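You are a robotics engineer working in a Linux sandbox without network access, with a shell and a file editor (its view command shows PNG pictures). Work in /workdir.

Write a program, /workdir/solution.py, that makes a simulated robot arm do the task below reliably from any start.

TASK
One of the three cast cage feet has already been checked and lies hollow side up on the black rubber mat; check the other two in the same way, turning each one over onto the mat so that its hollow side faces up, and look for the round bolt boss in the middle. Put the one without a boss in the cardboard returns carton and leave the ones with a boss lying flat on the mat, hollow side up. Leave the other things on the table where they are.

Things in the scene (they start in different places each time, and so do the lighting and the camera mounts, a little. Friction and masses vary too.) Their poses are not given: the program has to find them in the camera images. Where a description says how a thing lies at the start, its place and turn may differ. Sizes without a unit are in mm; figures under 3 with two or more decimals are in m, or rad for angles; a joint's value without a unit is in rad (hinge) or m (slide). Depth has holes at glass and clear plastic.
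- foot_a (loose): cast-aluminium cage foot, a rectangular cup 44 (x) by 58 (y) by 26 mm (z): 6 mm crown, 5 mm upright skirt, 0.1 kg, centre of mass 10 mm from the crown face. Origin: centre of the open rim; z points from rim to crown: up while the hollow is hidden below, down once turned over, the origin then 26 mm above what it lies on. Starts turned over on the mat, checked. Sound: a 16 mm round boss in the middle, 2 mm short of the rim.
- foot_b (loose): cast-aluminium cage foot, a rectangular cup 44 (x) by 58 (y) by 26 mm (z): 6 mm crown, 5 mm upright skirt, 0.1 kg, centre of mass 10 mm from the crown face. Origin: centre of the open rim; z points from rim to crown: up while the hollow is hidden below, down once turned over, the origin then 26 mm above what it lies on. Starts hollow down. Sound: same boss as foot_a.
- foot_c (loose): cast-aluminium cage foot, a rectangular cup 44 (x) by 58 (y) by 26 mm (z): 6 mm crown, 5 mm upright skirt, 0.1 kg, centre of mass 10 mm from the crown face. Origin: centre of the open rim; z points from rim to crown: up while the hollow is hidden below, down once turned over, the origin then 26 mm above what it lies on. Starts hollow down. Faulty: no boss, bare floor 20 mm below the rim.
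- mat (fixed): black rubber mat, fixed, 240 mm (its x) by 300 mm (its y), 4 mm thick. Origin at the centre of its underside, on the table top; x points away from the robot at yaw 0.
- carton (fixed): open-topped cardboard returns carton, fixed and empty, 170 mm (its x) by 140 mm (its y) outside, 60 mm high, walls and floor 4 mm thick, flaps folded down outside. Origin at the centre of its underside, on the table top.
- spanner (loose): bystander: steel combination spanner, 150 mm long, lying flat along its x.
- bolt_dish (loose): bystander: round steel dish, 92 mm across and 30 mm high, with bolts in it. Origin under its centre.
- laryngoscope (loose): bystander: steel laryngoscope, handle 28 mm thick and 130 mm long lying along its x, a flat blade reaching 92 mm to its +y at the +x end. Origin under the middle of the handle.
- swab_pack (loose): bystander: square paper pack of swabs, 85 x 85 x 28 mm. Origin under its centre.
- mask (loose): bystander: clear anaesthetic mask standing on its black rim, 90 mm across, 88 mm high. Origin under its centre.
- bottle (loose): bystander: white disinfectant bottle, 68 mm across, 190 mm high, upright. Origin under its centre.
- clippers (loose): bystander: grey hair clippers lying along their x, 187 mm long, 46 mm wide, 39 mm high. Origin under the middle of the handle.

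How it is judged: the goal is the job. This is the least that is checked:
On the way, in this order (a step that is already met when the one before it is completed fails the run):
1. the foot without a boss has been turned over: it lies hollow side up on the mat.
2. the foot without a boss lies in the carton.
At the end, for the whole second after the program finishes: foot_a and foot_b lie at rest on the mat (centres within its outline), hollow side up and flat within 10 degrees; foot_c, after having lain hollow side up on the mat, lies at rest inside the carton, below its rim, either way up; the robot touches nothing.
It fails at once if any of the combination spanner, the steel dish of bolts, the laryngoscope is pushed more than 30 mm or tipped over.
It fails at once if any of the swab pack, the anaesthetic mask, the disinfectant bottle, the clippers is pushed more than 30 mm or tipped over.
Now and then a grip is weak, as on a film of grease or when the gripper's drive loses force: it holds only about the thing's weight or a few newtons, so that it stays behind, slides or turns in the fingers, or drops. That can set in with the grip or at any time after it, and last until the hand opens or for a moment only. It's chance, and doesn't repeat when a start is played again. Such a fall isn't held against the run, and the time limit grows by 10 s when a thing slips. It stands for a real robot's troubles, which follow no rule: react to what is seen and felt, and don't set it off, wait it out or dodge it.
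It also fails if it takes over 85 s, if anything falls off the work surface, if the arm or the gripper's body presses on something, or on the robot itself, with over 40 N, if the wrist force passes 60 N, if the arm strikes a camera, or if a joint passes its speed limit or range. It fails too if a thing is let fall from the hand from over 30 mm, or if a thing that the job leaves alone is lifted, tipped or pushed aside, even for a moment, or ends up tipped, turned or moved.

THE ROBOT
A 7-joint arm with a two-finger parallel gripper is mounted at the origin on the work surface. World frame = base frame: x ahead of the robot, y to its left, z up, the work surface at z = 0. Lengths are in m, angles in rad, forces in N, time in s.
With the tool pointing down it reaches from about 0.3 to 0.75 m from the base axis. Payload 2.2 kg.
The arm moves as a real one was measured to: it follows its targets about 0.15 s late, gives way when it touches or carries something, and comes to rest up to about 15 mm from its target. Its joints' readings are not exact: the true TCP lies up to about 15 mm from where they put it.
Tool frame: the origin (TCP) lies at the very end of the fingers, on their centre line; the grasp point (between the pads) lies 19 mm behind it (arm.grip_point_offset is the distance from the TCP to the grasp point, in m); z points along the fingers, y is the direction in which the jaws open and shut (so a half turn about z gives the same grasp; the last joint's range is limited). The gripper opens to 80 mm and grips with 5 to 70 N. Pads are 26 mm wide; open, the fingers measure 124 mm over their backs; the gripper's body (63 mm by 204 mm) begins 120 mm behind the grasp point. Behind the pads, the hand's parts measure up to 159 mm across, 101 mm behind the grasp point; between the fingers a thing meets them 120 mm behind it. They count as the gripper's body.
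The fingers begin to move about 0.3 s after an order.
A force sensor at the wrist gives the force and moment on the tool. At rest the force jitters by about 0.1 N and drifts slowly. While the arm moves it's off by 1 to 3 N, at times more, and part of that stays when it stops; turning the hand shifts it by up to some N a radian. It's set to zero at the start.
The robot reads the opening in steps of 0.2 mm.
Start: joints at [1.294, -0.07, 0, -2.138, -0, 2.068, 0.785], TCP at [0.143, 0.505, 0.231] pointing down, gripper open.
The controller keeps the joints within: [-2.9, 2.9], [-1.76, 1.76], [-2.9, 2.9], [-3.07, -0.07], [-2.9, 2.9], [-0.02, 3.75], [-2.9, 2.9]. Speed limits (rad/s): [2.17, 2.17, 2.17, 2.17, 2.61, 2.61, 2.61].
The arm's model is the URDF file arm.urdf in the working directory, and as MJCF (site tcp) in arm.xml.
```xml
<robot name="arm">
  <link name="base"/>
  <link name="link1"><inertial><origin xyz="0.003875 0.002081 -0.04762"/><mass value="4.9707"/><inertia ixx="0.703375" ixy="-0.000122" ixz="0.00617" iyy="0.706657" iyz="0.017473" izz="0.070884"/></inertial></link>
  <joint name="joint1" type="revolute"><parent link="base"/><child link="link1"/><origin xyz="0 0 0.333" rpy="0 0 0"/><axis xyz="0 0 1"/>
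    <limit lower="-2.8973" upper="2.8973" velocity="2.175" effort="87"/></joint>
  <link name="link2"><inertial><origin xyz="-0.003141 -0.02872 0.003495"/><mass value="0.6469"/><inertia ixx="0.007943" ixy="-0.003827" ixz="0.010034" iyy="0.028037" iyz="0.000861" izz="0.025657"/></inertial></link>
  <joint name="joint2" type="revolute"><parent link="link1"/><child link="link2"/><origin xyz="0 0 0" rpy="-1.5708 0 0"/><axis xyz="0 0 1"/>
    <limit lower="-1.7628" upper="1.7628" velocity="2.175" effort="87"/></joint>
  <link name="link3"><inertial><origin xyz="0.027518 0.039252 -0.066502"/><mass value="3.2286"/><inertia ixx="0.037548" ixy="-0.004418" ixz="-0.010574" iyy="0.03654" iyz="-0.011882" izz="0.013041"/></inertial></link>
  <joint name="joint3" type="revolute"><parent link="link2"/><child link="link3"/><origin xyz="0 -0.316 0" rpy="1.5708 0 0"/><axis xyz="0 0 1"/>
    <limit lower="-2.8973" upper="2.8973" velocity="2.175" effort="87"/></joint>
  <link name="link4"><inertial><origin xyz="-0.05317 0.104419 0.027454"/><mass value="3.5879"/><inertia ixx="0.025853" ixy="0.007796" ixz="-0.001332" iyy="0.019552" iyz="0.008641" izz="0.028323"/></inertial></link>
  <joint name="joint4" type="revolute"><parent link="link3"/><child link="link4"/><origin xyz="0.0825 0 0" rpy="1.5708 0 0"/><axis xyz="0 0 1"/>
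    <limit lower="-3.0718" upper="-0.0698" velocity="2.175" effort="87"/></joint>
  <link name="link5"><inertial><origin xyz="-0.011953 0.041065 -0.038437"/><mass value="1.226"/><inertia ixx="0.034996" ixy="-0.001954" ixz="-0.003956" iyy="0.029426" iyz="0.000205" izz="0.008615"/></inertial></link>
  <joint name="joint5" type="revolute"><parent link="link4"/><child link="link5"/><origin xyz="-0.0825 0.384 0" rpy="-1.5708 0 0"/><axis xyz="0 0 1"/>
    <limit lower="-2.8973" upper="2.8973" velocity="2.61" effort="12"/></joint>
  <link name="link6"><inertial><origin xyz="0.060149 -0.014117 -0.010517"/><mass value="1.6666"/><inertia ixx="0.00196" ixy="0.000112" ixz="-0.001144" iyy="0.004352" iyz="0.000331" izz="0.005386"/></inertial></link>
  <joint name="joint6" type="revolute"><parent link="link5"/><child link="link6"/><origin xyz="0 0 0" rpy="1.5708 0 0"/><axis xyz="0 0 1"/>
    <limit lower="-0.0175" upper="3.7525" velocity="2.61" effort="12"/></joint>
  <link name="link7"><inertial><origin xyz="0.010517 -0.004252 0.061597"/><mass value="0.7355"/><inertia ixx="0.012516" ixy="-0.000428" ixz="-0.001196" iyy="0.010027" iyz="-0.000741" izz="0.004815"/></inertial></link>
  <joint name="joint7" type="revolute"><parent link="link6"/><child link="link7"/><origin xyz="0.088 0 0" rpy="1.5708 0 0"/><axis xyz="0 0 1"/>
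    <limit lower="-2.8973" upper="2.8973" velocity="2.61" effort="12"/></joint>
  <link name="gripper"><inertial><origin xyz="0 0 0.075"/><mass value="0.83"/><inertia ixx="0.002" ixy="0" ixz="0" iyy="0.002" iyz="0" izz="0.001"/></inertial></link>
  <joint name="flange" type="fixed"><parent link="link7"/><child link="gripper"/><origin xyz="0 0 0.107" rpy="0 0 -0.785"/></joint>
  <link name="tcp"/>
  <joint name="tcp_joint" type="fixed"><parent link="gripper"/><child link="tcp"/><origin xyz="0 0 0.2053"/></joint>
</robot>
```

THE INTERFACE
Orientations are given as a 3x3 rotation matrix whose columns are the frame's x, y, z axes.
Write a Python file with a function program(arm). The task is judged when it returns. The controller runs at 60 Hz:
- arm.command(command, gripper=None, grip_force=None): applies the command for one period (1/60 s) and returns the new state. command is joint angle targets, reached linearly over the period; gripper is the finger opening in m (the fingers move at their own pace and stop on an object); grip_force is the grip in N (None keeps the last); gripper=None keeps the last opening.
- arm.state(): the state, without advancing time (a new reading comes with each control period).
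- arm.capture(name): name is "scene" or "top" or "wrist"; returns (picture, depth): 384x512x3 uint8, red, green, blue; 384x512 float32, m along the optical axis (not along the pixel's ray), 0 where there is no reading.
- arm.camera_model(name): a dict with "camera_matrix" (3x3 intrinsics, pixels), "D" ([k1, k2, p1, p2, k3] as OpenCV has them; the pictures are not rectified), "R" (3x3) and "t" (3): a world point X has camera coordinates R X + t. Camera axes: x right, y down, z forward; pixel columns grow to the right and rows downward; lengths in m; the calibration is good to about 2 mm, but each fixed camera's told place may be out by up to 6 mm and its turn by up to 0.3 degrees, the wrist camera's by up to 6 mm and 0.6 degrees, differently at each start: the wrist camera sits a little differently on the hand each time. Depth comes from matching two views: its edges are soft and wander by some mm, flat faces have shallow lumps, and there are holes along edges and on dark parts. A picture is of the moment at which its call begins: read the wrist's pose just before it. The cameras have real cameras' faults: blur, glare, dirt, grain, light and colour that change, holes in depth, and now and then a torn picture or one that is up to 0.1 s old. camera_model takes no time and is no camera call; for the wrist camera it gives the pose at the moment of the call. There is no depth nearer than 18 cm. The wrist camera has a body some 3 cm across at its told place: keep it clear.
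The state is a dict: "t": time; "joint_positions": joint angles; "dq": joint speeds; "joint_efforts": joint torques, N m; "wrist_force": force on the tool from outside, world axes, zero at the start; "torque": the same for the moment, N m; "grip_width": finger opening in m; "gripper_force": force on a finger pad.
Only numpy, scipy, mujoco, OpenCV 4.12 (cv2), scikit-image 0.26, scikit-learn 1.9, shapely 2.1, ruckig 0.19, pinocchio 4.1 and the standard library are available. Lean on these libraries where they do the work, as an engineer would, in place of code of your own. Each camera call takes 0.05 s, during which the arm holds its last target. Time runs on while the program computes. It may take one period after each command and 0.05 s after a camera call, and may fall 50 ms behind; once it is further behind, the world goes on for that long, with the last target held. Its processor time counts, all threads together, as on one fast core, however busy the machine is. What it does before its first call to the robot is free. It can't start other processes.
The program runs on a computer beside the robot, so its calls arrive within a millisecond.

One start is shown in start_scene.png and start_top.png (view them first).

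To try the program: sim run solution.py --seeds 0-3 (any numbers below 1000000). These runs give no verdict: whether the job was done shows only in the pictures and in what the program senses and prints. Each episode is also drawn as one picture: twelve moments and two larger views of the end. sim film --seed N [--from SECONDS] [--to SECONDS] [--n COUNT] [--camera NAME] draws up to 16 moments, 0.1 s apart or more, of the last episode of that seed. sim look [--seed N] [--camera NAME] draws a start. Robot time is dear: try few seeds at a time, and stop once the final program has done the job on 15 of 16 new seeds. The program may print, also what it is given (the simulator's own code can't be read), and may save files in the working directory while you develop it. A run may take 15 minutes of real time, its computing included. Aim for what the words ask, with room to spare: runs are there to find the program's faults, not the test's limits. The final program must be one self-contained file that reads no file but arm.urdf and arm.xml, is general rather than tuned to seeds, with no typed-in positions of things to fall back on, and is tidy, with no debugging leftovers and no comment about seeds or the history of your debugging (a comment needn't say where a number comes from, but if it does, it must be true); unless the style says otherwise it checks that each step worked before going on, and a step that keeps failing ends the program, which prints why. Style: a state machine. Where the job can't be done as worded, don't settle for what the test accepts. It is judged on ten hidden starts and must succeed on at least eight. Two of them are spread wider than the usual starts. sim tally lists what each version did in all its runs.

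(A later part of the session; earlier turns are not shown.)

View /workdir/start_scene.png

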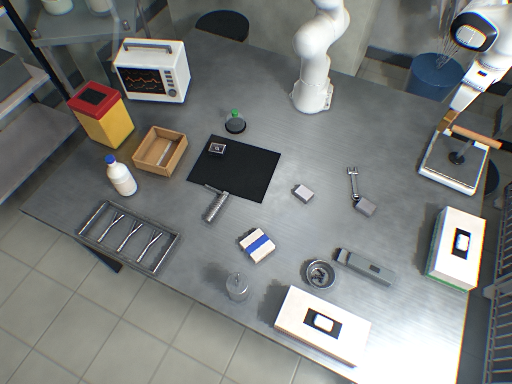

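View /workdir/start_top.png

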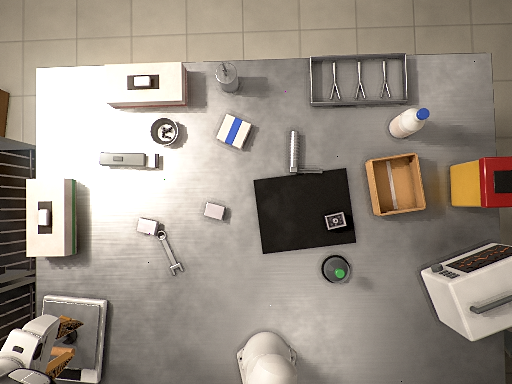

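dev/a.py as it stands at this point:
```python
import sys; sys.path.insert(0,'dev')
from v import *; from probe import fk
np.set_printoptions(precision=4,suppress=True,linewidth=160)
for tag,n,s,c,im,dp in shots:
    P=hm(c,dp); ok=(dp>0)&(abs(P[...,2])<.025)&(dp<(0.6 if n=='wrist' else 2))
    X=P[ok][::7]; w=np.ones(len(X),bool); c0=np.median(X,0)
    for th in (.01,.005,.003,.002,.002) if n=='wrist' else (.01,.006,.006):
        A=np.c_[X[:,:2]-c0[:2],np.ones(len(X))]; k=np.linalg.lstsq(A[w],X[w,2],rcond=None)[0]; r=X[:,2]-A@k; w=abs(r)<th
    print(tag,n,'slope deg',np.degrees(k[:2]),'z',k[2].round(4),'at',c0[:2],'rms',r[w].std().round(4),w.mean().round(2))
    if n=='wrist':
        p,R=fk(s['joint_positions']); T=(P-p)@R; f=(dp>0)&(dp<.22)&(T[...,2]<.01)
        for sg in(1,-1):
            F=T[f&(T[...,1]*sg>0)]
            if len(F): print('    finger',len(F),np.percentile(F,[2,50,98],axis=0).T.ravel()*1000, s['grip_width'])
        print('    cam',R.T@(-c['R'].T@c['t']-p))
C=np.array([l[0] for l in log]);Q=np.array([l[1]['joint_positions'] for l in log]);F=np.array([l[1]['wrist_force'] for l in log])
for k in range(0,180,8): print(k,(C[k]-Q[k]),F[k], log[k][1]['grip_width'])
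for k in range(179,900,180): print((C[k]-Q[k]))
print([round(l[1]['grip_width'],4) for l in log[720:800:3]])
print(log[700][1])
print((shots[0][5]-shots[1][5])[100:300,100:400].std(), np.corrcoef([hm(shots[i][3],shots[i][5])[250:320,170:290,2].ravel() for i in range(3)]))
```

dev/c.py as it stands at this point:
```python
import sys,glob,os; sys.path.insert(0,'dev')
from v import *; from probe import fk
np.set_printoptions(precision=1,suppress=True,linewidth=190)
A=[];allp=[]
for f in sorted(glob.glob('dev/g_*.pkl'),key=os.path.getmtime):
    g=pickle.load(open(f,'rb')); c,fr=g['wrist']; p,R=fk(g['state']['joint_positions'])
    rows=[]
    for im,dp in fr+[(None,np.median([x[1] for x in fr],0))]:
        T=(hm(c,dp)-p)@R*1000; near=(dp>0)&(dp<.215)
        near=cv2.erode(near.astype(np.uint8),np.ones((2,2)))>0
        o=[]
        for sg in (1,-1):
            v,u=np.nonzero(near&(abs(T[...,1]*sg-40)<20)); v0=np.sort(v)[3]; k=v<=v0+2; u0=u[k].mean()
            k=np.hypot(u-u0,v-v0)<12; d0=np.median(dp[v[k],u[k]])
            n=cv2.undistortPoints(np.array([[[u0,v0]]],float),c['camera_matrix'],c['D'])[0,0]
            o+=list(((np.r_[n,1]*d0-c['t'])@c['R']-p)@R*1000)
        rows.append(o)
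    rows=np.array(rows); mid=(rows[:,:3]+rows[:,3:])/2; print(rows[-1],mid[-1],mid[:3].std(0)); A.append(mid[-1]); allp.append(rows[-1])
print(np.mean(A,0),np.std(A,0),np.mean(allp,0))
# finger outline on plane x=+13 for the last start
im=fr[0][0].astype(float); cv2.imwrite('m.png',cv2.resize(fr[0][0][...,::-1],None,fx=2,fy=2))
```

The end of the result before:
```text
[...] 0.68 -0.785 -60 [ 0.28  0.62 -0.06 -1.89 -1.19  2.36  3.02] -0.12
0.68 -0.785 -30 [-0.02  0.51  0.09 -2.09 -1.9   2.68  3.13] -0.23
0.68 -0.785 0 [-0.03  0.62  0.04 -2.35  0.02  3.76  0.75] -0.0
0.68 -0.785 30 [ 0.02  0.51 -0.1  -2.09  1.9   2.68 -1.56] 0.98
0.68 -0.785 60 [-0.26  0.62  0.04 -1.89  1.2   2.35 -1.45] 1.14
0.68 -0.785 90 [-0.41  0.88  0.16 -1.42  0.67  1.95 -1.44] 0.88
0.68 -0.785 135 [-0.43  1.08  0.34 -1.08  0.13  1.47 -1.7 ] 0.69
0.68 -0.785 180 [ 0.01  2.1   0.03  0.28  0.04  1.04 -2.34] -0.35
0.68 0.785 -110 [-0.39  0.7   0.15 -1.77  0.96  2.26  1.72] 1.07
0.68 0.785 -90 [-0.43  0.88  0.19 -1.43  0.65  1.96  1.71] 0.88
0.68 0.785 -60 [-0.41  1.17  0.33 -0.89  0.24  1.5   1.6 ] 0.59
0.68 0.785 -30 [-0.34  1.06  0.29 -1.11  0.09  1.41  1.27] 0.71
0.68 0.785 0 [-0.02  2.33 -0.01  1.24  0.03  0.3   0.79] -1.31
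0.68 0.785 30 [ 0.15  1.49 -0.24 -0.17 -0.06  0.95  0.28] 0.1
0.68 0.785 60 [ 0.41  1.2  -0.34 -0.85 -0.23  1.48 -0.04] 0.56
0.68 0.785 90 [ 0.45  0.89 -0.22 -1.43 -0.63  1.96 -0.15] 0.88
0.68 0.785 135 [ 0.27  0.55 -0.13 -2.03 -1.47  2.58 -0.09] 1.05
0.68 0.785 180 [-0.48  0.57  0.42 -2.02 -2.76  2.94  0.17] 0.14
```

```bash
cd /workdir; cat > solution.py <<'E'
"""Turn two cage feet over onto the mat and put the one without a boss in the carton.

A foot is turned over in two quarter turns. Each time the hand takes it leaning 45 degrees one
way and sets it down leaning 45 degrees the other way: crown up -> on its side -> hollow up.
The fixed cameras give a rough map of the table. The wrist camera measures the foot before each
grasp and after each release, and the next step follows from how the foot is seen to lie.

A hand pose is (x, y, z, yaw, tilt). With a negative tilt the fingers point along the yaw
direction and the wrist camera is on top; with a positive one they point back.
"""
from collections import Counter, deque
from dataclasses import dataclass
from enum import Enum, auto
from itertools import product

import cv2
import numpy as np
import pinocchio as pin
import ruckig
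from scipy import ndimage
from scipy.interpolate import BSpline, CubicSpline
from scipy.spatial import cKDTree

cv2.setNumThreads(1)

DT = 1 / 60
UP = np.array([0.0, 0.0, 1.0])

FOOT_SIZE = np.array([0.044, 0.058, 0.026])
MAT_SIZE = np.array([0.240, 0.300])
CARTON_SIZE = np.array([0.170, 0.140])
CARTON_HEIGHT = 0.060
SHEET = 0.004                    # thickness of the mat and of the carton's floor

MAX_OPENING = 0.080
GRIP_FORCE = 40.0
LEAN = np.pi / 4
AIM_DISTANCE = 0.095             # the hand looks at a foot from this far short of the grasp
HOVER_GAP = 0.030                # a carried foot stops this far above where it is to lie
MAX_FAILURES = 4                 # of one step, for one foot


class Abort(Exception):
    """The job cannot go on; the message says why."""


# ---------------------------------------------------------------------------- geometry

def rotation(yaw, tilt):
    return pin.rpy.rpyToMatrix(0.0, tilt, yaw) @ np.diag([1.0, -1.0, -1.0])


def heading(yaw):
    return np.array([np.cos(yaw), np.sin(yaw), 0.0])


def azimuth(v):
    return np.arctan2(v[1], v[0])


def side_yaw(position):
    """The yaw in the middle of the range in which the arm can lean the hand both ways."""
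    return azimuth(position) + np.pi / 2


def unwind(yaw, position):
    """The same yaw, in the turn that the last joint can reach at this position."""
    middle = azimuth(position) + np.pi / 4
    return middle + (yaw - middle + np.pi) % (2 * np.pi) - np.pi


def shifted(pose, offset):
    return np.r_[pose[:3] + offset, pose[3:]]


def backed_off(pose, distance):
    return shifted(pose, -distance * rotation(*pose[3:])[:, 2])


def grid(*axes):
    return np.stack(np.meshgrid(*axes, indexing="ij"), -1).reshape(-1, len(axes))


def thin_out(points, cell):
    """Keep one point per cube of the given size."""
    keys = np.floor(points / cell).astype(np.int64) @ np.array([1 << 40, 1 << 20, 1])
    return points[np.unique(keys, return_index=True)[1]]


@dataclass
class Rectangle:
    centre: np.ndarray
    yaw: float
    size: np.ndarray

    def axes(self):
        return np.array([heading(self.yaw)[:2], heading(self.yaw + np.pi / 2)[:2]]).T

    def inset(self, points):
        """How far inside the outline the points are; negative outside."""
        local = (points[..., :2] - self.centre) @ self.axes()
        room = self.size / 2 - np.abs(local)
        return np.minimum(room[..., 0], room[..., 1])


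@dataclass
class Foot:
    centre: np.ndarray           # of its bounding box
    axes: np.ndarray             # columns x, y, z; z points from the rim to the crown
    boss: bool = None            # None unless the hollow has been seen from above

    @property
    def hollow_up(self):
        return self.axes[2, 2] < -0.7

    @property
    def on_side(self):
        return abs(self.axes[2, 2]) < 0.7

    def extent(self, direction):
        return np.abs(direction @ self.axes) @ FOOT_SIZE

    def covers(self, points, margin):
        return np.all(np.abs((points - self.centre) @ self.axes) < FOOT_SIZE / 2 + margin, -1)

    def points(self):
        return grid(*(np.linspace(-s / 2, s / 2, 8) for s in FOOT_SIZE)) @ self.axes.T + self.centre

    def seen_from(self, pose):
        """This foot in the frame of a hand at the given pose."""
        turn = rotation(*pose[3:])
        return Foot((self.centre - pose[:3]) @ turn, turn.T @ self.axes)

    def carried_to(self, pose):
        """The inverse of seen_from."""
        turn = rotation(*pose[3:])
        return Foot(pose[:3] + turn @ self.centre, turn @ self.axes)

    def describe(self):
        lie = "on its side" if self.on_side else "hollow up" if self.hollow_up else "crown up"
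        return f"{lie} at ({self.centre[0]:.3f}, {self.centre[1]:.3f})"


@dataclass
class Level:
    """Local correction from the frame of the joint readings to one in which the table is z = 0."""
    pivot: np.ndarray
    turn: np.ndarray
    lift: float

    def apply(self, points):
        return (points - self.pivot) @ self.turn.T + self.pivot + self.lift * UP

    def undo(self, points):
        return (points - self.pivot - self.lift * UP) @ self.turn + self.pivot


NO_LEVEL = Level(np.zeros(3), np.eye(3), 0.0)


# ---------------------------------------------------------------------------- the arm

class Kinematics:
    REST = np.array([0.0, 0.0, 0.0, -1.9, 0.0, 2.0, 0.0])
    REST_WEIGHT = np.array([0.05, 0.3, 0.5, 1.0, 0.3, 1.0, 0.05])
    # Inside the joints' ranges, and such that the arm cannot fold up against itself.
    LOWER = np.array([-2.7, -1.6, -2.7, -2.85, -2.7, 1.0, -2.75])
    UPPER = np.array([2.7, 1.6, 2.7, -0.55, 2.7, 3.55, 2.75])

    def __init__(self):
        self.model = pin.buildModelFromUrdf("arm.urdf")
        self.data = self.model.createData()
        self.tcp = self.model.getFrameId("tcp")

    def forward(self, q):
        pin.framesForwardKinematics(self.model, self.data, q)
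        frame = self.data.oMf[self.tcp]
        return frame.translation.copy(), frame.rotation.copy()

    def skeleton(self, q):
        """Points along the arm from the base to the fingertips."""
        tip, _ = self.forward(q)
        knots = [np.zeros(3)] + [joint.translation.copy() for joint in self.data.oMi[1:]] + [tip]
        return np.vstack([np.linspace(a, b, 8) for a, b in zip(knots, knots[1:])])

    def wrist(self, q):
        """The centres of the last two joints."""
        self.forward(q)
        return np.array([self.data.oMi[6].translation, self.data.oMi[7].translation])

    def inverse(self, position, turn, q, relax):
        """Joint angles near q, eased towards the rest posture; None if out of reach."""
        drift = -relax * self.REST_WEIGHT * (q - self.REST)
        for _ in range(8):
            jac = pin.computeFrameJacobian(self.model, self.data, q, self.tcp, pin.LOCAL_WORLD_ALIGNED)
            frame = self.data.oMf[self.tcp]
            error = np.concatenate([position - frame.translation, pin.log3(turn @ frame.rotation.T)])
            if np.abs(error).max() < 1e-4 and not drift.any():
                return q if np.all((q > self.LOWER) & (q < self.UPPER)) else None
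            q = q + drift + jac.T @ np.linalg.solve(jac @ jac.T + 1e-4 * np.eye(6), error - jac @ drift)
            drift = np.zeros(7)
        return None


@dataclass
class Path:
    poses: np.ndarray
    joints: np.ndarray
    times: np.ndarray            # at which each sample is passed at full speed


class Robot:
    """Smooth moves, with an outer loop that takes out the arm's lag and friction."""
    JOINT_SPEED = 0.6 * np.array([2.17] * 4 + [2.61] * 3)
    RAMP_TIME = 0.4
    LEAD, DELAY_STEPS, KP, KI, MAX_BIAS = 0.13, 3, 0.8, 6.0, 0.09

    def __init__(self, arm, kinematics):
        self.arm, self.kin = arm, kinematics
        self.state = arm.state()
        self.target = self.joints
        self.command = self.joints
        self.sent = deque([self.target], maxlen=self.DELAY_STEPS + 1)
        self.forces = deque([np.zeros(3)], maxlen=4)
        self.bias = np.zeros(7)
        self.opening = MAX_OPENING
        self.level = NO_LEVEL
        self.angles = np.array([azimuth(self.kin.forward(self.target)[1][:, 0]), 0.0])

    @property
    def joints(self):
        return np.array(self.state["joint_positions"], float)

    @property
    def position(self):
        return self.level.apply(self.kin.forward(self.joints)[0])

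    @property
    def width(self):
        return self.state["grip_width"]

    @property
    def force(self):
        return np.mean(self.forces, 0)

    def pose(self, level=NO_LEVEL):
        return np.r_[level.apply(self.kin.forward(self.target)[0]), self.angles]

    def hold(self):
        """One period with the command left as it is."""
        self.state = self.arm.command(self.command, gripper=self.opening, grip_force=GRIP_FORCE)
        self.forces.append(np.array(self.state["wrist_force"]))

    def step(self, target):
        """One period of following the target."""
        speed = (target - self.target) / DT
        self.target = target
        self.sent.append(target)
        error = self.sent[0] - self.joints
        self.bias = np.clip(self.bias + self.KI * DT * error, -self.MAX_BIAS, self.MAX_BIAS)
        command = target + self.LEAD * speed + self.KP * error + self.bias
        self.command = np.clip(command, self.kin.model.lowerPositionLimit + 0.02,
                               self.kin.model.upperPositionLimit - 0.02)
        self.hold()

    def settle(self, tolerance, timeout):
        goal, goal_turn = self.kin.forward(self.target)
        for _ in range(round(timeout / DT)):
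            self.step(self.target)
            position, turn = self.kin.forward(self.joints)
            if (np.linalg.norm(position - goal) < tolerance
                    and np.linalg.norm(pin.log3(turn @ goal_turn.T)) < 12 * tolerance
                    and np.abs(self.state["dq"]).max() < 0.06):
                return

    def come_to_rest(self):
        """Hold until the arm has been still for as long as a picture can be old."""
        still = 0
        for _ in range(45):
            self.hold()
            still = still + 1 if np.abs(self.state["dq"]).max() < 0.025 else 0
            if still >= 5:
                return

    def move_fingers(self, opening):
        """Order an opening and wait until the fingers have moved and stopped."""
        self.opening = opening
        widths = deque(maxlen=5)
        for i in range(120):
            self.hold()
            widths.append(self.width)
            if i > 27 and (np.ptp(widths) < 0.0004 or abs(self.width - opening) < 0.002):
                return

    def plan(self, corners, level=NO_LEVEL, speed=0.45, samples=24):
        """A path from here that rounds off the given poses and ends at the last; None if out of reach."""
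        control = np.array([self.pose(level), *corners])
        degree = min(2, len(control) - 1)
        knots = np.r_[[0.0] * degree, np.linspace(0, 1, len(control) - degree + 1), [1.0] * degree]
        poses = BSpline(knots, control, degree)(np.linspace(0, 1, samples))
        strides = np.linalg.norm(np.diff(poses, axis=0, prepend=poses[:1]) * [1, 1, 1, 0.2, 0.2], axis=1)
        q, joints = self.target, []
        for pose, stride in zip(poses, strides):
            q = self.kin.inverse(level.undo(pose[:3]), level.turn.T @ rotation(*pose[3:]), q,
                                 min(0.3, 10 * stride))
            if q is None:
                return None
            joints.append(q)
        joints += np.linspace(1, 0, samples)[:, None] * (self.target - joints[0])
        shares = np.c_[np.diff(joints, axis=0) / self.JOINT_SPEED,
                       np.linalg.norm(np.diff(poses[:, :3], axis=0), axis=1) / speed]
        return Path(poses, joints, np.r_[0, np.cumsum(np.linalg.norm(shares, 4, axis=1) + 1e-5)])

    def follow(self, path, stop_if=None):
        """Run along a path. If stop_if() comes true, brake and return False."""
        spline = CubicSpline(path.times, path.joints)
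        generator, now, then = ruckig.Ruckig(1, DT), ruckig.InputParameter(1), ruckig.OutputParameter(1)
        now.current_position, now.target_position = [0.0], [path.times[-1]]
        now.max_velocity, now.max_acceleration = [1.0], [1.4 / self.RAMP_TIME]
        now.max_jerk = [5 / self.RAMP_TIME ** 2]
        stopped, result = False, ruckig.Result.Working
        while result == ruckig.Result.Working:
            result = generator.update(now, then)
            then.pass_to_input(now)
            time = min(then.new_position[0], path.times[-1])
            self.step(spline(time))
            if not stopped and stop_if and stop_if():
                stopped = True
                now.control_interface = ruckig.ControlInterface.Velocity
        self.angles = np.array([np.interp(time, path.times, path.poses[:, k]) for k in (3, 4)])
        return not stopped

    def lower_until_touch(self, goal):
        """Go down towards a pose at which contact is due. Return the height above it at the
        touch, or None if nothing was felt."""
        path = self.plan([shifted(goal, 0.012 * UP), shifted(goal, -0.010 * UP)], self.level, samples=10)
        if path is None:
            return None
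        heights = path.poses[::-1, 2]
        spline = CubicSpline(heights, path.joints[::-1])
        unloaded, z, speed = self.force[2], heights[-1], 0.0
        for _ in range(300):
            gap = self.position[2] - goal[2]
            near = gap < 0.006
            if self.force[2] - unloaded > (3.5 if near else 7.0):
                self.target = self.joints
                self.sent.extend([self.target] * self.sent.maxlen)
                return gap
            if gap < -0.008:
                break
            speed = min(speed + 0.3 * DT, np.interp(z - goal[2], [0.003, 0.020], [0.022, 0.070]))
            z = max(z - speed * DT, heights[0])
            self.step(spline(z))
        return None


# ---------------------------------------------------------------------------- cameras

class Camera:
    def __init__(self, arm, name):
        self.arm, self.name = arm, name
        model = arm.camera_model(name)
        self.matrix, self.distortion = np.array(model["camera_matrix"]), np.array(model["D"], float)
        pixels = grid(np.arange(384.0), np.arange(512.0))[:, None, ::-1]
        plane = cv2.undistortPoints(np.ascontiguousarray(pixels), self.matrix, self.distortion)
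        self.rays = np.dstack([plane.reshape(384, 512, 2), np.ones((384, 512))]).astype(np.float32)

    def view(self, frames=3):
        """The median of an odd number of frames, which outvotes a torn or stale one."""
        model = self.arm.camera_model(self.name)
        pictures, depths = zip(*(self.arm.capture(self.name) for _ in range(frames)))
        turn = np.array(model["R"]).T
        return View(self, middle(pictures), middle(depths), turn, -turn @ model["t"])


def middle(images):
    """Median over a few images, by a sorting network."""
    images = list(images)
    for end in range(len(images) - 1, len(images) // 2 - 1, -1):
        for i in range(end):
            images[i:i + 2] = np.minimum(*images[i:i + 2]), np.maximum(*images[i:i + 2])
    return images[len(images) // 2]


class View:
    def __init__(self, camera, picture, depth, turn, origin):
        self.camera, self.picture, self.depth = camera, picture, depth
        self.valid = depth > 0
        self.place(turn, origin)

    def place(self, turn, origin):
        self.turn, self.origin = turn, origin
        self.points = cv2.transform(self.camera.rays * self.depth[..., None], np.c_[turn, origin])

    def pixels(self, points):
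        """Rows and columns at which world points appear, kept within the picture."""
        local = (points - self.origin) @ self.turn
        x, y = (local[:, :2] / local[:, 2:]).T
        k1, k2, _, _, k3 = self.camera.distortion
        r2 = np.minimum(x * x + y * y, 1.0)
        scale = 1 + r2 * (k1 + r2 * (k2 + r2 * k3))
        u, v = self.camera.matrix[:2] @ np.array([x * scale, y * scale, np.ones_like(x)])
        return np.clip(np.rint(v), 0, 383).astype(int), np.clip(np.rint(u), 0, 511).astype(int)

    def solid(self, max_slope):
        """Valid pixels, less those that float between a near and a far surface."""
        kernel = np.ones((3, 3), np.uint8)
        span = cv2.dilate(self.depth, kernel) - cv2.erode(np.where(self.valid, self.depth, 9), kernel)
        return self.valid & (span < 2 * max_slope * self.depth / self.camera.matrix[0, 0])


class Raster:
    """A horizontal grid of square cells; rows run along x and columns along y."""

    def __init__(self, low, high, cell):
        self.low, self.cell = np.asarray(low, float), cell
        self.shape = tuple(np.ceil((np.asarray(high) - low) / cell).astype(int))

    def centres(self, indices=None):
        if indices is None:
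            indices = np.moveaxis(np.indices(self.shape), 0, -1)
        return self.low + (np.asarray(indices) + 0.5) * self.cell

    def locate(self, points):
        """The points that lie on the grid, and their flat cell numbers."""
        i, j = np.floor((points[:, :2] - self.low) / self.cell).astype(int).T
        inside = (i >= 0) & (i < self.shape[0]) & (j >= 0) & (j < self.shape[1])
        return points[inside], (i * self.shape[1] + j)[inside]

    def heights(self, points):
        """The highest point in each cell; NaN where there is none."""
        points, cells = self.locate(points)
        top = np.full(np.prod(self.shape), -1.0, np.float32)
        np.maximum.at(top, cells, points[:, 2].astype(np.float32))
        return np.where(top > -1, top, np.nan).reshape(self.shape)

    def match(self, layers, size, yaws):
        """Slide and turn a rectangle over the grid. A layer (image, low, high) scores the image's
        mean over the band from low to high inside the outline. Return best score and yaw per cell."""
        reach = int((np.hypot(*size) / 2 + 0.03) / self.cell)
        offsets = np.moveaxis(np.mgrid[-reach:reach + 1, -reach:reach + 1], 0, -1) * self.cell
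        scores = np.zeros((len(yaws), *self.shape), np.float32)
        for score, yaw in zip(scores, yaws):
            inset = Rectangle(np.zeros(2), yaw, size).inset(offsets)
            for image, low, high in layers:
                band = np.clip(np.minimum(inset - low, high - inset) / self.cell + 0.5, 0, 1)
                score += cv2.filter2D(image.astype(np.float32), -1, (band / band.sum()).astype(np.float32))
        return scores.max(0), yaws[scores.argmax(0)]


def fit_plane(points, tolerances):
    """Robust z = a x + b y + c, starting from a level plane. Return (a, b, c) and the inliers."""
    design = np.c_[points[:, :2], np.ones(len(points))]
    plane = np.array([0.0, 0.0, np.median(points[:, 2])])
    for tolerance in tolerances:
        inliers = np.abs(points[:, 2] - design @ plane) < tolerance
        if inliers.sum() < 10:
            break
        chosen = design[inliers]
        plane = np.linalg.lstsq(chosen.T @ chosen, chosen.T @ points[inliers, 2], rcond=None)[0]
    return plane, inliers


def wrist_mount_error(view, position, turn):
    """How far the open fingertips appear from where they are, in the tool frame."""
    nominal = np.array([0.0127, -0.0007, -0.0092])   # this same measure, averaged over many mounts
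    tool = (view.points - position) @ turn
    close = cv2.erode(np.uint8(view.valid & (view.depth < 0.215)), np.ones((2, 2), np.uint8)) > 0
    tips = []
    for side in (1, -1):
        rows, cols = np.nonzero(close & (np.abs(side * tool[..., 1] - MAX_OPENING / 2) < 0.02))
        if len(rows) < 30:
            return None
        row = np.sort(rows)[3]
        col = round(cols[rows <= row + 2].mean())
        around = np.hypot(rows - row, cols - col) < 12
        depth = np.median(view.depth[rows[around], cols[around]])
        tips.append((view.origin + view.turn @ view.camera.rays[row, col] * depth - position) @ turn)
    error = np.mean(tips, 0) - nominal
    return error if np.abs(error).max() < 0.012 else None


def recess(view, centre, normal, offsets):
    """How far behind a face the surface lies, typically, at the given offsets from its centre."""
    pixels = view.pixels(centre + offsets)
    seen = view.points[pixels][view.valid[pixels]]
    return np.median((centre - seen) @ normal) if len(seen) > len(offsets) / 3 else np.nan


def read_hollow(view, foot):
    """Point the foot's z axis away from its hollow and, from above, look for the boss."""
    to_camera = (view.origin - foot.centre) / np.linalg.norm(view.origin - foot.centre)
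    facing = foot.axes[:, 2] @ to_camera
    if abs(facing) < 0.25:
        return
    normal, across = np.sign(facing) * foot.axes[:, 2], foot.axes[:, :2].T
    face = foot.centre + normal * FOOT_SIZE[2] / 2
    pockets = grid(np.linspace(-0.013, 0.013, 9), np.linspace(-0.020, 0.020, 13))
    depth = recess(view, face, normal, pockets[np.hypot(*pockets.T) > 0.011] @ across)
    if np.isnan(depth):
        return
    if (depth > 0.004) == (facing > 0):
        foot.axes = foot.axes * [-1, 1, -1]
    if foot.hollow_up and abs(facing) > 0.9:
        ring = np.array([r * heading(a)[:2] for r in (0.004, 0.006) for a in np.arange(16) * np.pi / 8])
        depth = recess(view, face, normal, ring @ across)
        foot.boss = True if depth < 0.009 else False if depth > 0.013 else None


def find_feet(view, expected, radius):
    """Feet that lie on one of their faces near where one is expected, nearest first."""
    raster = Raster(expected.centre[:2] - radius, expected.centre[:2] + radius, 0.002)
    height = view.points[..., 2]
    points, cells = raster.locate(view.points[view.solid(5) & (height > 0.017) & (height < 0.10)])
    raised = np.zeros(raster.shape, np.uint8)
    raised.flat[cells] = 1
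    raised = ndimage.binary_fill_holes(cv2.morphologyEx(raised, cv2.MORPH_CLOSE, np.ones((2, 2))))
    labels, count = ndimage.label(ndimage.binary_opening(raised, iterations=3))
    labels = ndimage.grey_dilation(labels, 5).flat[cells]
    feet = [fit_foot(view, points[labels == k], expected) for k in range(1, count + 1)]
    return sorted(filter(None, feet), key=lambda foot: np.linalg.norm(foot.centre - expected.centre))


def fit_foot(view, points, expected):
    """The foot whose top face these points show, or None if they show something else."""
    if len(points) < 100:
        return None
    points = points[points[:, 2] > np.percentile(points[:, 2], 90) - 0.010].astype(float)
    plane, inliers = fit_plane(points, (0.005, 0.003, 0.003, 0.003))
    if inliers.sum() < 80:
        return None
    centre, sides, angle = cv2.minAreaRect(np.float32(points[inliers, :2] * 1000))
    centre, sides, yaw = np.array(centre) / 1000, np.array(sides) / 1000, np.radians(angle)
    top = plane @ np.r_[centre, 1]
    directions = np.array([heading(yaw), heading(yaw + np.pi / 2), UP]).T
    measured = np.r_[sides, top - SHEET / 2]
    order = np.argsort(measured)[[1, 2, 0]]
    if np.any(np.abs(measured[order] - FOOT_SIZE) > 0.010):
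        return None
    y, z = directions[:, order[1]], directions[:, order[2]]
    z = z if z @ expected.axes[:, 2] >= 0 else -z
    foot = Foot(np.r_[centre, top], np.array([np.cross(y, z), y, z]).T)
    foot.centre[2] -= foot.extent(UP) / 2
    read_hollow(view, foot)
    return foot


# ---------------------------------------------------------------------------- the table

def hand_spheres(opening):
    """Rows (x, y, z, radius), in the tool frame, that cover fingers, body, camera and flange."""
    spheres, back = [], 0.002
    while back < 0.125:
        radius = 0.0025 + 0.15 * back
        half = max(0.013 - 0.8 * radius, 0.0)
        for x, side in product(np.linspace(-half, half, 1 + round(2 * half / max(radius, 0.004))), (1, -1)):
            spheres.append((x, side * (opening / 2 + radius), -back, radius))
        back += max(radius, 0.004)
    spheres += [(x, y, -0.153, 0.020) for x in (-0.017, 0.017) for y in np.linspace(-0.088, 0.088, 8)]
    spheres += [(0.0, y, -0.185, 0.040) for y in np.linspace(-0.070, 0.070, 4)]
    spheres += [(0.081, -0.023, -0.186, 0.030), (0.0, 0.0, -0.235, 0.055)]
    return np.array(spheres)


class Table:
    """Where the mat, the carton, the feet and all that must not be touched are."""
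    AREA = (-0.10, -0.80), (0.95, 0.80)
    ROUGH_MARGIN = 0.012         # allowed for the error of the fixed cameras and joint readings
    FAR = 0.08

    def __init__(self, top, scene, skeleton):
        raster = Raster(*self.AREA, 0.005)
        arm = cKDTree(skeleton)
        maps = [self.height_map(view, raster, arm) for view in (top, scene)]
        heights = np.where(np.isnan(maps[0]), maps[1], maps[0])
        unseen = np.isnan(heights)
        heights = heights[tuple(ndimage.distance_transform_edt(unseen, False, False, True))]
        self.mat = self.find_mat(top)
        self.carton = self.find_carton(raster, heights)
        self.checked, self.candidates = self.find_rough_feet(raster, heights)

        # Clear things leave holes in both maps: take these to be as high as what stands beside them.
        holes = ndimage.binary_opening(unseen, iterations=2) & (self.mat.inset(raster.centres()) < 0)
        heights[holes] = ndimage.maximum_filter(heights, 19)[holes]
        self.rough = np.vstack([self.surface(raster, heights), self.base_column()])
        self.fine = np.array([[0.0, 0.0, 0.0]])
        self.index()

    @staticmethod
    def height_map(view, raster, arm):
        points = view.points[view.solid(4) & (np.abs(view.points[..., 2] - 0.2) < 0.23)]
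        plane, _ = fit_plane(points[::23].astype(float), (0.015, 0.008, 0.006))
        points[:, 2] -= points[:, :2] @ plane[:2] + plane[2]
        keep = points[:, 2] < 0.03
        keep[~keep] = np.isinf(arm.query(points[~keep], distance_upper_bound=0.14)[0])
        return raster.heights(points[keep])

    @staticmethod
    def base_column():
        return np.array([0.09 * heading(a) + z * UP
                         for a, z in grid(np.arange(24) * np.pi / 12, np.arange(0, 0.42, 0.03))])

    @staticmethod
    def surface(raster, heights):
        """Points on the tops and down the sides of all that stands on the table."""
        centres, around = raster.centres(), ndimage.minimum_filter(heights, 3)
        standing = ndimage.binary_opening(heights > 0.013, np.ones((2, 2)))
        layers = [np.c_[centres[standing], heights[standing]]]
        for z in np.arange(0.01, 0.4, 0.015):
            wall = standing & (heights > z) & (around <= z)
            layers.append(np.c_[centres[wall], np.full(wall.sum(), z)])
        return thin_out(np.vstack(layers), 0.008)

    def find_mat(self, top):
        raster = Raster((0.1, -0.65), (0.9, 0.65), 0.008)
        centres = raster.centres().reshape(-1, 2)
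        grey = cv2.GaussianBlur(top.picture.mean(2, dtype=np.float32), (0, 0), 1)
        light = np.log(grey[top.pixels(np.c_[centres, np.zeros(len(centres))])] + 8).reshape(raster.shape)
        score, yaws = raster.match([(-light, 0, 1), (-light, 0, 0.02), (2 * light, -0.02, 0)],
                                   MAT_SIZE, np.radians(np.arange(0, 180, 5)))
        best = np.unravel_index(score.argmax(), score.shape)
        if score[best] < 0.6:
            raise Abort("the mat is not to be seen")
        return Rectangle(raster.centres(best), yaws[best], MAT_SIZE)

    def find_carton(self, raster, heights):
        rim = np.clip(1 - np.abs(heights - CARTON_HEIGHT + 0.005) / 0.04, 0, 1)
        raised = np.clip(heights / 0.04, 0, 1)
        score, yaws = raster.match([(rim, -0.003, 0.007), (-raised, 0.02, 1)],
                                   CARTON_SIZE, np.radians(np.arange(0, 180, 6)))
        best = np.unravel_index(score.argmax(), score.shape)
        if score[best] < 0.3:
            raise Abort("the carton is not to be seen")
        return Rectangle(raster.centres(best), yaws[best], CARTON_SIZE)

    def find_rough_feet(self, raster, heights):
        """The checked foot on the mat, and likely places of the other two, best first."""
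        level = np.clip(1 - np.abs(heights - FOOT_SIZE[2]) / 0.02, 0, 1)
        raised = np.clip(heights / 0.02, 0, 1)
        score, _ = raster.match([(level, 0.003, 1), (-raised, -0.015, -0.006)],
                                FOOT_SIZE[:2], np.radians(np.arange(0, 180, 15)))
        peaks = np.argwhere((score == ndimage.maximum_filter(score, 15)) & (score > 0.2))
        places = raster.centres(peaks[np.argsort(-score[tuple(peaks.T)])])
        reach = np.hypot(*places.T)
        feet = [Foot(np.r_[xy, FOOT_SIZE[2] / 2], np.eye(3)) for xy in places[(reach > 0.25) & (reach < 0.82)]]
        on_mat = [foot for foot in feet if self.mat.inset(foot.centre) > 0]
        return on_mat[:1], [foot for foot in feet if self.mat.inset(foot.centre) <= 0][:5]

    def sheet_inset(self, points):
        return np.maximum(self.mat.inset(points), self.carton.inset(points))

    def index(self):
        self.trees = [cKDTree(points, balanced_tree=False, compact_nodes=False)
                      for points in (self.rough, self.fine)]

    def refine(self, view, foot):
        """Replace what is known close around a foot by a wrist view, leaving out the foot itself."""
        def close(points):
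            return (np.hypot(*(points[:, :2] - foot.centre[:2]).T) < 0.075) & (points[:, 2] < 0.07)

        seen = view.points[view.solid(3) & (view.points[..., 2] > 0.003)]
        seen = seen[close(seen)]
        seen = seen[(seen[:, 2] > SHEET + 0.004) | (self.sheet_inset(seen) < -0.025)]
        seen = thin_out(seen[~foot.covers(seen, 0.007)], 0.003)
        self.rough = self.rough[~close(self.rough)]
        self.fine = np.vstack([self.fine[~close(self.fine)], seen])
        self.index()

    def add_checked(self, foot):
        self.checked.append(foot)
        self.fine = np.vstack([self.fine, foot.points()])
        self.index()

    def distance(self, points, limit):
        rough, fine = (tree.query(points, distance_upper_bound=limit)[0] for tree in self.trees)
        return np.minimum(np.minimum(rough - self.ROUGH_MARGIN, fine), limit)

    def clearance(self, poses, spheres):
        """For each pose, the least gap between the spheres and the things on the table."""
        centres = np.array([spheres[:, :3] @ rotation(*pose[3:]).T + pose[:3] for pose in poses])
        return (self.distance(centres, self.FAR) - spheres[:, 3]).min(1)

    def level_of(self, view, pivot):
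        """The correction that lays the table, as a wrist view shows it, into z = 0."""
        points = view.points[::4, ::4][view.valid[::4, ::4]].astype(float)
        points = points[(np.abs(points[:, 2]) < 0.028) & (np.hypot(*(points - pivot)[:, :2].T) < 0.25)]
        inset = self.sheet_inset(points)
        points[:, 2] -= SHEET * (inset > 0)
        points = points[np.abs(inset) > 0.02]
        if len(points) < 300:
            return None
        plane, inliers = fit_plane(points, (0.010, 0.005, 0.003, 0.002, 0.002))
        normal = np.r_[-plane[:2], 1] / np.linalg.norm(np.r_[plane[:2], 1])
        if inliers.mean() < 0.4 or normal[2] < np.cos(0.08):
            return None
        return Level(pivot, pin.exp3(np.cross(normal, UP)), (pivot - plane[2] * UP) @ normal - pivot[2])


# ---------------------------------------------------------------------------- grasps

@dataclass
class Grasp:
    yaw: float
    tilt: float
    spare: float                 # between each open finger and the foot
    raised: float                # above the usual height

    def align(self, foot):
        """Follow the small turn by which a new measurement of the foot differs from the last."""
        level_axis = foot.axes[:, np.abs(foot.axes[2]).argmin()]
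        self.yaw += (azimuth(level_axis) - self.yaw + np.pi / 4) % (np.pi / 2) - np.pi / 4

    def width(self, foot):
        return foot.extent(heading(self.yaw + np.pi / 2))

    def opening(self, foot):
        return min(self.width(foot) + 2 * self.spare, MAX_OPENING)

    def pose(self, foot):
        """The pads cover the foot's middle; the fingertips' corners stay off the table, both now
        and after a quarter turn."""
        height = foot.extent(UP)
        if self.tilt == 0:
            forward, above = 0.0, max(0.007, height - 0.030)
        else:
            forward = min(0.005, foot.extent(heading(self.yaw)) / 2 - 0.015)
            above = max(0.015, height / 2 - 0.005)
        position = (foot.centre - np.sign(self.tilt) * forward * heading(self.yaw)
                    + (above + self.raised - height / 2) * UP)
        return np.r_[position, self.yaw, self.tilt]


def possible_grasps(foot, turning):
    """Grasps across the skirt: upright ones, or leaning ones whose quarter turn lowers the crown."""
    grasps = []
    for k, sign in product((0, 1), (1, -1)):
        if abs(foot.axes[2, k]) > 0.7:
            continue
        yaw = unwind(azimuth(sign * foot.axes[:, k]) - np.pi / 2, foot.centre)
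        for tilt in (-LEAN, LEAN) if turning else (0.0,):
            if turning and foot.on_side and -tilt * (heading(yaw) @ foot.axes[:, 2]) < 0:
                continue
            grasps += [Grasp(yaw, tilt, spare, raised) for spare in (0.011, 0.007) for raised in (0, 0.004)]
    return grasps


# ---------------------------------------------------------------------------- the job

class State(Enum):
    SURVEY = auto()
    SELECT = auto()
    EXAMINE = auto()
    DECIDE = auto()
    AIM = auto()
    GRASP = auto()
    CARRY = auto()
    SET_DOWN = auto()
    SEARCH = auto()
    DONE = auto()


class Job:
    def __init__(self, arm, kinematics):
        self.robot = Robot(arm, kinematics)
        self.cameras = {name: Camera(arm, name) for name in ("top", "scene", "wrist")}
        self.mount_error = np.zeros(3)
        self.table = None
        self.verdicts = []           # for each finished foot, whether it has a boss
        self.failures = Counter()
        self.foot = None             # the one being worked on, as last seen or expected
        self.confirmed = False       # whether the wrist camera has seen it
        self.faulty = False          # whether it has lain hollow up on the mat and shown no boss
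        self.grasp = None
        self.held = None             # the foot in the tool frame
        self.goal = None             # the hand's pose when the held foot touches down

    def run(self):
        state = State.SURVEY
        while state is not State.DONE:
            state = getattr(self, state.name.lower())()

    def say(self, text):
        print(f"{self.robot.state['t']:5.1f} s  {text}")

    def retry(self, problem, state):
        self.failures[problem] += 1
        if self.failures[problem] >= MAX_FAILURES:
            raise Abort(f"{problem}, {MAX_FAILURES} times")
        self.say(problem)
        return state

    # ---- moving and looking

    def spheres(self):
        if self.held is None:
            return hand_spheres(max(self.robot.opening, self.robot.width))
        octants = grid(*((-s / 4, s / 4) for s in FOOT_SIZE)) @ self.held.axes.T + self.held.centre
        return np.vstack([hand_spheres(self.robot.width), np.c_[octants, np.full(8, 0.019)]])

    def route(self, goal, speed=0.45):
        """Up, across and down to a pose, as low as is safe; None if there is no way."""
        start, spheres = self.robot.pose(), self.spheres()
        distance = np.linalg.norm(goal[:2] - start[:2])
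        ends = self.table.clearance([start, goal], spheres)
        lowest = max(start[2], goal[2], 0.10 if distance > 0.12 else 0.085)
        for height in lowest + np.array([0.0, 0.04, 0.09, 0.16]):
            over_start, over_goal = (shifted(pose, (height - pose[2]) * UP) for pose in (start, goal))
            corners = [shifted(start, 0.7 * (height - start[2]) * UP), over_start] if height - start[2] > 0.04 else []
            corners += [over_start] if 0.005 < height - start[2] <= 0.04 else []
            corners += [(over_start + over_goal) / 2]
            corners += [over_goal] if height - goal[2] > 0.005 else []
            path = self.robot.plan(corners + [goal], speed=speed)
            if path is None:
                return None
            needed = np.full(len(path.poses), 0.02)
            for end, gap in zip((start, goal), ends):
                needed = np.minimum(needed, gap - 0.004 + 0.15 * np.linalg.norm(path.poses[:, :3] - end[:3], axis=1))
            wrist = np.vstack([self.robot.kin.wrist(q) for q in path.joints[::2]])
            if (np.all(self.table.clearance(path.poses, spheres) >= needed)
                    and self.table.distance(wrist, 0.1).min() > 0.075):
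                return path
        return None

    def look(self):
        """A wrist view, corrected for the camera's mount and levelled on the table; None if that fails."""
        self.robot.come_to_rest()
        position, turn = self.robot.kin.forward(self.robot.joints)
        view = self.cameras["wrist"].view()
        view.place(view.turn, view.origin - turn @ self.mount_error)
        level = self.table.level_of(view, position)
        self.robot.level = level or NO_LEVEL
        if level is None:
            return None
        view.place(level.turn @ view.turn, level.apply(view.origin))
        return view

    def look_for_foot(self, radius):
        """Look, and if the foot is in sight take over its pose and return the view."""
        view = self.look()
        others = self.table.checked + self.table.candidates
        for foot in find_feet(view, self.foot, radius) if view else []:
            if all(np.linalg.norm((foot.centre - other.centre)[:2]) > 0.032 for other in others):
                self.foot = foot
                return view
        return None

    def go_above(self, place, height):
        """Bring the camera over a place, with the fingers pointing down."""
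        usual = side_yaw(place)
        yaws = [usual, usual - np.pi / 2, usual + np.pi / 3]
        if abs(self.robot.angles[0] - usual) < 1.0:
            yaws.insert(0, self.robot.angles[0])
        for extra, yaw in product((0.0, 0.08), yaws):
            goal = np.r_[place[:2] - 0.04 * heading(yaw)[:2], height + extra, yaw, 0.0]
            path = self.route(goal) if self.table.clearance([goal], self.spheres())[0] > 0.01 else None
            if path:
                self.robot.follow(path)
                return True
        return False

    def has_slipped(self):
        return self.robot.width < self.held.extent(np.array([0, 1, 0])) - 0.007

    def lose_foot(self):
        self.foot = self.held.carried_to(self.robot.pose())
        self.held = None
        self.robot.opening = MAX_OPENING
        return self.retry("the foot slipped out of the hand", State.SEARCH)

    # ---- choosing grasps and places

    def choose_grasp(self, turning):
        """The roomiest grasp that the arm can get to, with the path to its aiming pose."""
        foot, rated = self.foot, []
        for grasp in possible_grasps(foot, turning):
            pose = grasp.pose(foot)
            way_in = [backed_off(pose, share * AIM_DISTANCE) for share in (0, 0.15, 0.3, 0.6, 1)]
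            gap = self.table.clearance(way_in, hand_spheres(grasp.opening(foot))).min()
            if gap > (0.004 if turning else 0.001):
                cost = (-400 * min(gap, 0.014) - 200 * grasp.spare + 200 * grasp.raised + 1.5 * (grasp.tilt > 0)
                        + 0.5 * abs(grasp.yaw - side_yaw(foot.centre)))
                rated.append((cost, grasp))
        unreachable = set()
        for _, grasp in sorted(rated, key=lambda pair: pair[0]):
            if (grasp.yaw, grasp.tilt) not in unreachable:
                pose = grasp.pose(foot)
                path = self.route(backed_off(pose, AIM_DISTANCE))
                if path and self.robot.kin.inverse(pose[:3], rotation(*pose[3:]), path.joints[-1], 0) is not None:
                    return grasp, path
                unreachable.add((grasp.yaw, grasp.tilt))
        return None, None

    def resting_pose(self, xy, yaw):
        """The hand's pose when the held foot lies at xy on the mat or in the carton."""
        pose = np.array([0.0, 0.0, 0.0, yaw, -self.grasp.tilt])
        foot = self.held.carried_to(pose)
        return shifted(pose, np.r_[xy, SHEET + foot.extent(UP) / 2] - foot.centre)

    def mat_places(self):
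        """Poses that lay the held foot well inside the mat and away from other things, best first."""
        mat, here = self.table.mat, self.robot.pose()
        spots = grid(*(np.linspace(0.06 - s / 2, s / 2 - 0.06, 7) for s in MAT_SIZE)) @ mat.axes().T + mat.centre
        room = self.table.distance(np.c_[spots, np.full(len(spots), 0.02)], 0.085)
        costs = -60 * room + 3 * np.linalg.norm(spots - here[:2], axis=1)
        spheres, rated = hand_spheres(MAX_OPENING), []
        for k, swing in product(np.argsort(costs)[:10], (0.0, -0.4, 0.4)):
            pose = self.resting_pose(spots[k], side_yaw(spots[k]) + swing)
            poses = [pose]
            if not self.held.carried_to(pose).hollow_up:
                poses += [np.r_[pose[:4], tilt] for tilt in (-LEAN, LEAN)]
            gap = self.table.clearance(poses, spheres).min()
            if gap > 0.005:
                rated.append((costs[k] - 150 * min(gap, 0.02) + abs(swing), pose))
        return [pose for _, pose in sorted(rated, key=lambda pair: pair[0])]

    def carton_places(self):
        """Poses that lay the held foot in the middle of the carton, best first."""
        carton, spheres = self.table.carton, hand_spheres(self.robot.width + 0.016)
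        poses = [self.resting_pose(carton.centre, unwind(carton.yaw + k * np.pi / 4, carton.centre))
                 for k in range(8)]
        gaps = self.table.clearance(poses, spheres)
        costs = [-200 * min(gap, 0.015) + abs(pose[3] - self.robot.angles[0]) for pose, gap in zip(poses, gaps)]
        return [poses[k] for k in np.argsort(costs) if gaps[k] > -0.005]

    # ---- states

    def survey(self):
        robot = self.robot
        for _ in range(MAX_FAILURES):
            error = wrist_mount_error(self.cameras["wrist"].view(), *robot.kin.forward(robot.joints))
            if error is not None:
                break
        else:
            raise Abort("the wrist camera does not show the fingertips")
        self.mount_error = error
        try:
            self.table = Table(self.cameras["top"].view(5), self.cameras["scene"].view(),
                               robot.kin.skeleton(robot.joints))
        except Abort as problem:
            return self.retry(str(problem), State.SURVEY)
        if len(self.table.candidates) < 2:
            return self.retry("two unchecked feet are not to be seen", State.SURVEY)
        self.table.candidates[:2] = sorted(self.table.candidates[:2],
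                                           key=lambda foot: np.linalg.norm(foot.centre - robot.position))
        return State.SELECT

    def select(self):
        if len(self.verdicts) == 2:
            if self.verdicts.count(False) != 1:
                raise Abort(f"one foot should lack a boss, but {self.verdicts.count(False)} were seen to")
            self.say("done: the sound feet lie hollow up on the mat, the faulty one in the carton")
            return State.DONE
        if not self.table.candidates:
            raise Abort("no other unchecked foot was found")
        self.foot = self.table.candidates.pop(0)
        self.confirmed = self.faulty = False
        self.failures.clear()
        return State.EXAMINE

    def examine(self):
        """See from above how the foot lies and what is around it."""
        view = None
        if self.go_above(self.foot.centre, 0.125):
            self.robot.opening = MAX_OPENING
            view = self.look_for_foot(0.09) or self.look_for_foot(0.12)
        if view is None and not self.confirmed:
            self.say("no foot here after all")
            return State.SELECT
        if view is None:
            return self.retry("the foot is not where it was expected", State.SEARCH)
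        self.confirmed = True
        self.table.refine(view, self.foot)
        self.say(f"foot {self.foot.describe()}")
        return State.DECIDE

    def decide(self):
        foot, table = self.foot, self.table
        if self.faulty and table.carton.inset(foot.centre) > 0:
            self.verdicts.append(False)
            return State.SELECT
        if not self.faulty and foot.hollow_up and table.mat.inset(foot.centre) > 0.04:
            if foot.boss is None:
                return self.retry("the middle of the hollow cannot be made out", State.EXAMINE)
            self.say("it has a boss" if foot.boss else "it has no boss")
            if foot.boss:
                table.add_checked(foot)
                self.verdicts.append(True)
                return State.SELECT
            self.faulty = True

        # A foot that is too hemmed in for a leaning hand is first carried upright to the mat.
        for turning in (False,) if self.faulty or foot.hollow_up else (True, False):
            self.grasp, self.way = self.choose_grasp(turning)
            if self.grasp:
                return State.AIM
        return self.retry("there is no room to grasp the foot", State.EXAMINE)

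    def aim(self):
        """Measure the foot again from just short of the grasp, where the arm errs as it will there."""
        expected = self.foot
        self.robot.opening = self.grasp.opening(expected)
        self.robot.follow(self.way)
        if self.look_for_foot(0.07) is None:
            return self.retry("the foot is not in front of the hand", State.EXAMINE)
        if np.linalg.norm(self.foot.centre - expected.centre) > 0.03:
            return self.retry("the foot has moved", State.EXAMINE)
        if (self.foot.axes[:, 2] @ expected.axes[:, 2] < 0.95
                or abs(self.foot.axes[:, 1] @ expected.axes[:, 1]) < 0.95):
            return self.retry("the foot lies differently than expected", State.DECIDE)
        self.grasp.align(self.foot)
        return State.GRASP

    def grasp_foot(self):
        robot, pose = self.robot, self.grasp.pose(self.foot)
        path = robot.plan([backed_off(pose, 0.065), backed_off(pose, 0.04), pose], robot.level, 0.14, 12)
        if path is None:
            return self.retry("the grasp is out of reach", State.EXAMINE)
        free = robot.force
        if not robot.follow(path, lambda: np.linalg.norm(robot.force - free) > 12):
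            return self.retry("the hand met something on its way to the foot", State.EXAMINE)
        robot.settle(0.0015, 0.6)
        reached = np.r_[robot.position, pose[3:]]
        robot.move_fingers(0.0)
        if abs(robot.width - self.grasp.width(self.foot)) > 0.005:
            robot.move_fingers(self.grasp.opening(self.foot))
            return self.retry("the fingers did not close on the foot's sides", State.EXAMINE)
        self.held = self.foot.seen_from(reached)
        self.held.centre[1] = 0.0
        return State.CARRY

    def carry(self):
        gap = HOVER_GAP + (CARTON_HEIGHT - 0.01 if self.faulty else 0.0)
        for self.goal in self.carton_places() if self.faulty else self.mat_places():
            path = self.route(shifted(self.goal, gap * UP), speed=0.35)
            if path:
                return State.SET_DOWN if self.robot.follow(path, self.has_slipped) else self.lose_foot()
        raise Abort("there is no way to a free place for the foot")

    def set_down(self):
        robot = self.robot
        self.look()
        if self.has_slipped():
            return self.lose_foot()
        gap = robot.lower_until_touch(self.goal)
        if self.has_slipped():
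            return self.lose_foot()
        if gap is None or gap > 0.028:
            return self.retry("the foot did not touch down at the height expected", State.CARRY)
        robot.move_fingers(min(robot.width + 0.020, MAX_OPENING))
        self.foot, self.held = self.held.carried_to(self.goal), None
        return State.DECIDE if self.foot.on_side and abs(gap) < 0.005 and not self.faulty else State.EXAMINE

    def search(self):
        """Look for a lost foot from higher up: where it was last, then all around."""
        last = self.foot.centre
        for offset in [np.zeros(3)] + [0.14 * heading(side_yaw(last) + k * np.pi / 2) for k in (2, 0, 1, 3)]:
            if self.go_above(last + offset, 0.22) and self.look_for_foot(0.30):
                return State.EXAMINE
        raise Abort("a foot was lost and cannot be found")


KINEMATICS = Kinematics()


def program(arm):
    job = Job(arm, KINEMATICS)
    try:
        job.run()
    except Abort as reason:
        job.say(f"stopped: {reason}")
E
sed -i 's/    GRASP = auto()/    TAKE = auto()/; s/State.GRASP/State.TAKE/; s/def grasp_foot/def take/' solution.py
cat > dev/t1.py <<'E'
import sys,glob,os,pickle,time; sys.path.insert(0,'.')
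from solution import *
np.set_printoptions(precision=3,suppress=True,linewidth=190)
class Fake:
    def __init__(s,g): s.g=g; s.i=0
    def camera_model(s,n): return s.g[n][0]
    def capture(s,n): s.i+=1; f=s.g[n][1]; return f[s.i%len(f)]
    def state(s): return s.g['state']
files=sorted(glob.glob('dev/g_*.pkl'),key=os.path.getmtime)
if __name__=='__main__':
  out=[]
  om=Raster.match
  def mm(s,l,size,y):
    r=om(s,l,size,y); sc=r[0]
    pk=np.sort(sc[sc==ndimage.maximum_filter(sc,15)])[::-1][:7]; print('   ',size,pk); return r
  Raster.match=mm
  for f in files:
    t=time.time(); j=Job(Fake(pickle.load(open(f,'rb'))),KINEMATICS); t1=time.time(); j.survey(); T=j.table
    print(round(t1-t,2),round(time.time()-t1,2),j.mount_error*1000,len(T.rough),[c.centre[:2] for c in T.checked+T.candidates])
    v=j.cameras['top'].view(); im=v.picture[...,::-1].copy()
    r,c=v.pixels(T.rough); im[r,c]=(255,0,255)
    for R,z in((T.mat,0),(T.carton,.06)):
        P=np.array([[1,1],[1,-1],[-1,-1],[-1,1]])*R.size/2@R.axes().T+R.centre; r,c=v.pixels(np.c_[P,[z]*4]); cv2.polylines(im,[np.c_[c,r].astype(np.int32)],True,(0,255,0))
    for k,F in enumerate(T.checked+T.candidates):
        r,c=v.pixels(F.centre[None]); cv2.circle(im,(int(c[0]),int(r[0])),13,(0,255,255)); cv2.putText(im,str(k),(int(c[0])+12,int(r[0])),0,.5,(0,0,255),2)
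    out.append(im)
  cv2.imwrite('m.png',np.vstack([np.hstack(out[i:i+3]) for i in range(0,12,3)]))
E
OMP_NUM_THREADS=1 python dev/t1.py
```

View /workdir/m.png

```text
    [0.24 0.3 ] [2.404 0.587 0.563 0.437 0.432 0.423 0.398]
    [0.17 0.14] [-1. -1. -1. -1. -1. -1. -1.]
  0.0 s  the carton is not to be seen
Traceback (most recent call last):
  File "/workdir/dev/t1.py", line 19, in <module>
    print(round(t1-t,2),round(time.time()-t1,2),j.mount_error*1000,len(T.rough),[c.centre[:2] for c in T.checked+T.candidates])
                                                                       ^^^^^^^
AttributeError: 'NoneType' object has no attribute 'rough'
```

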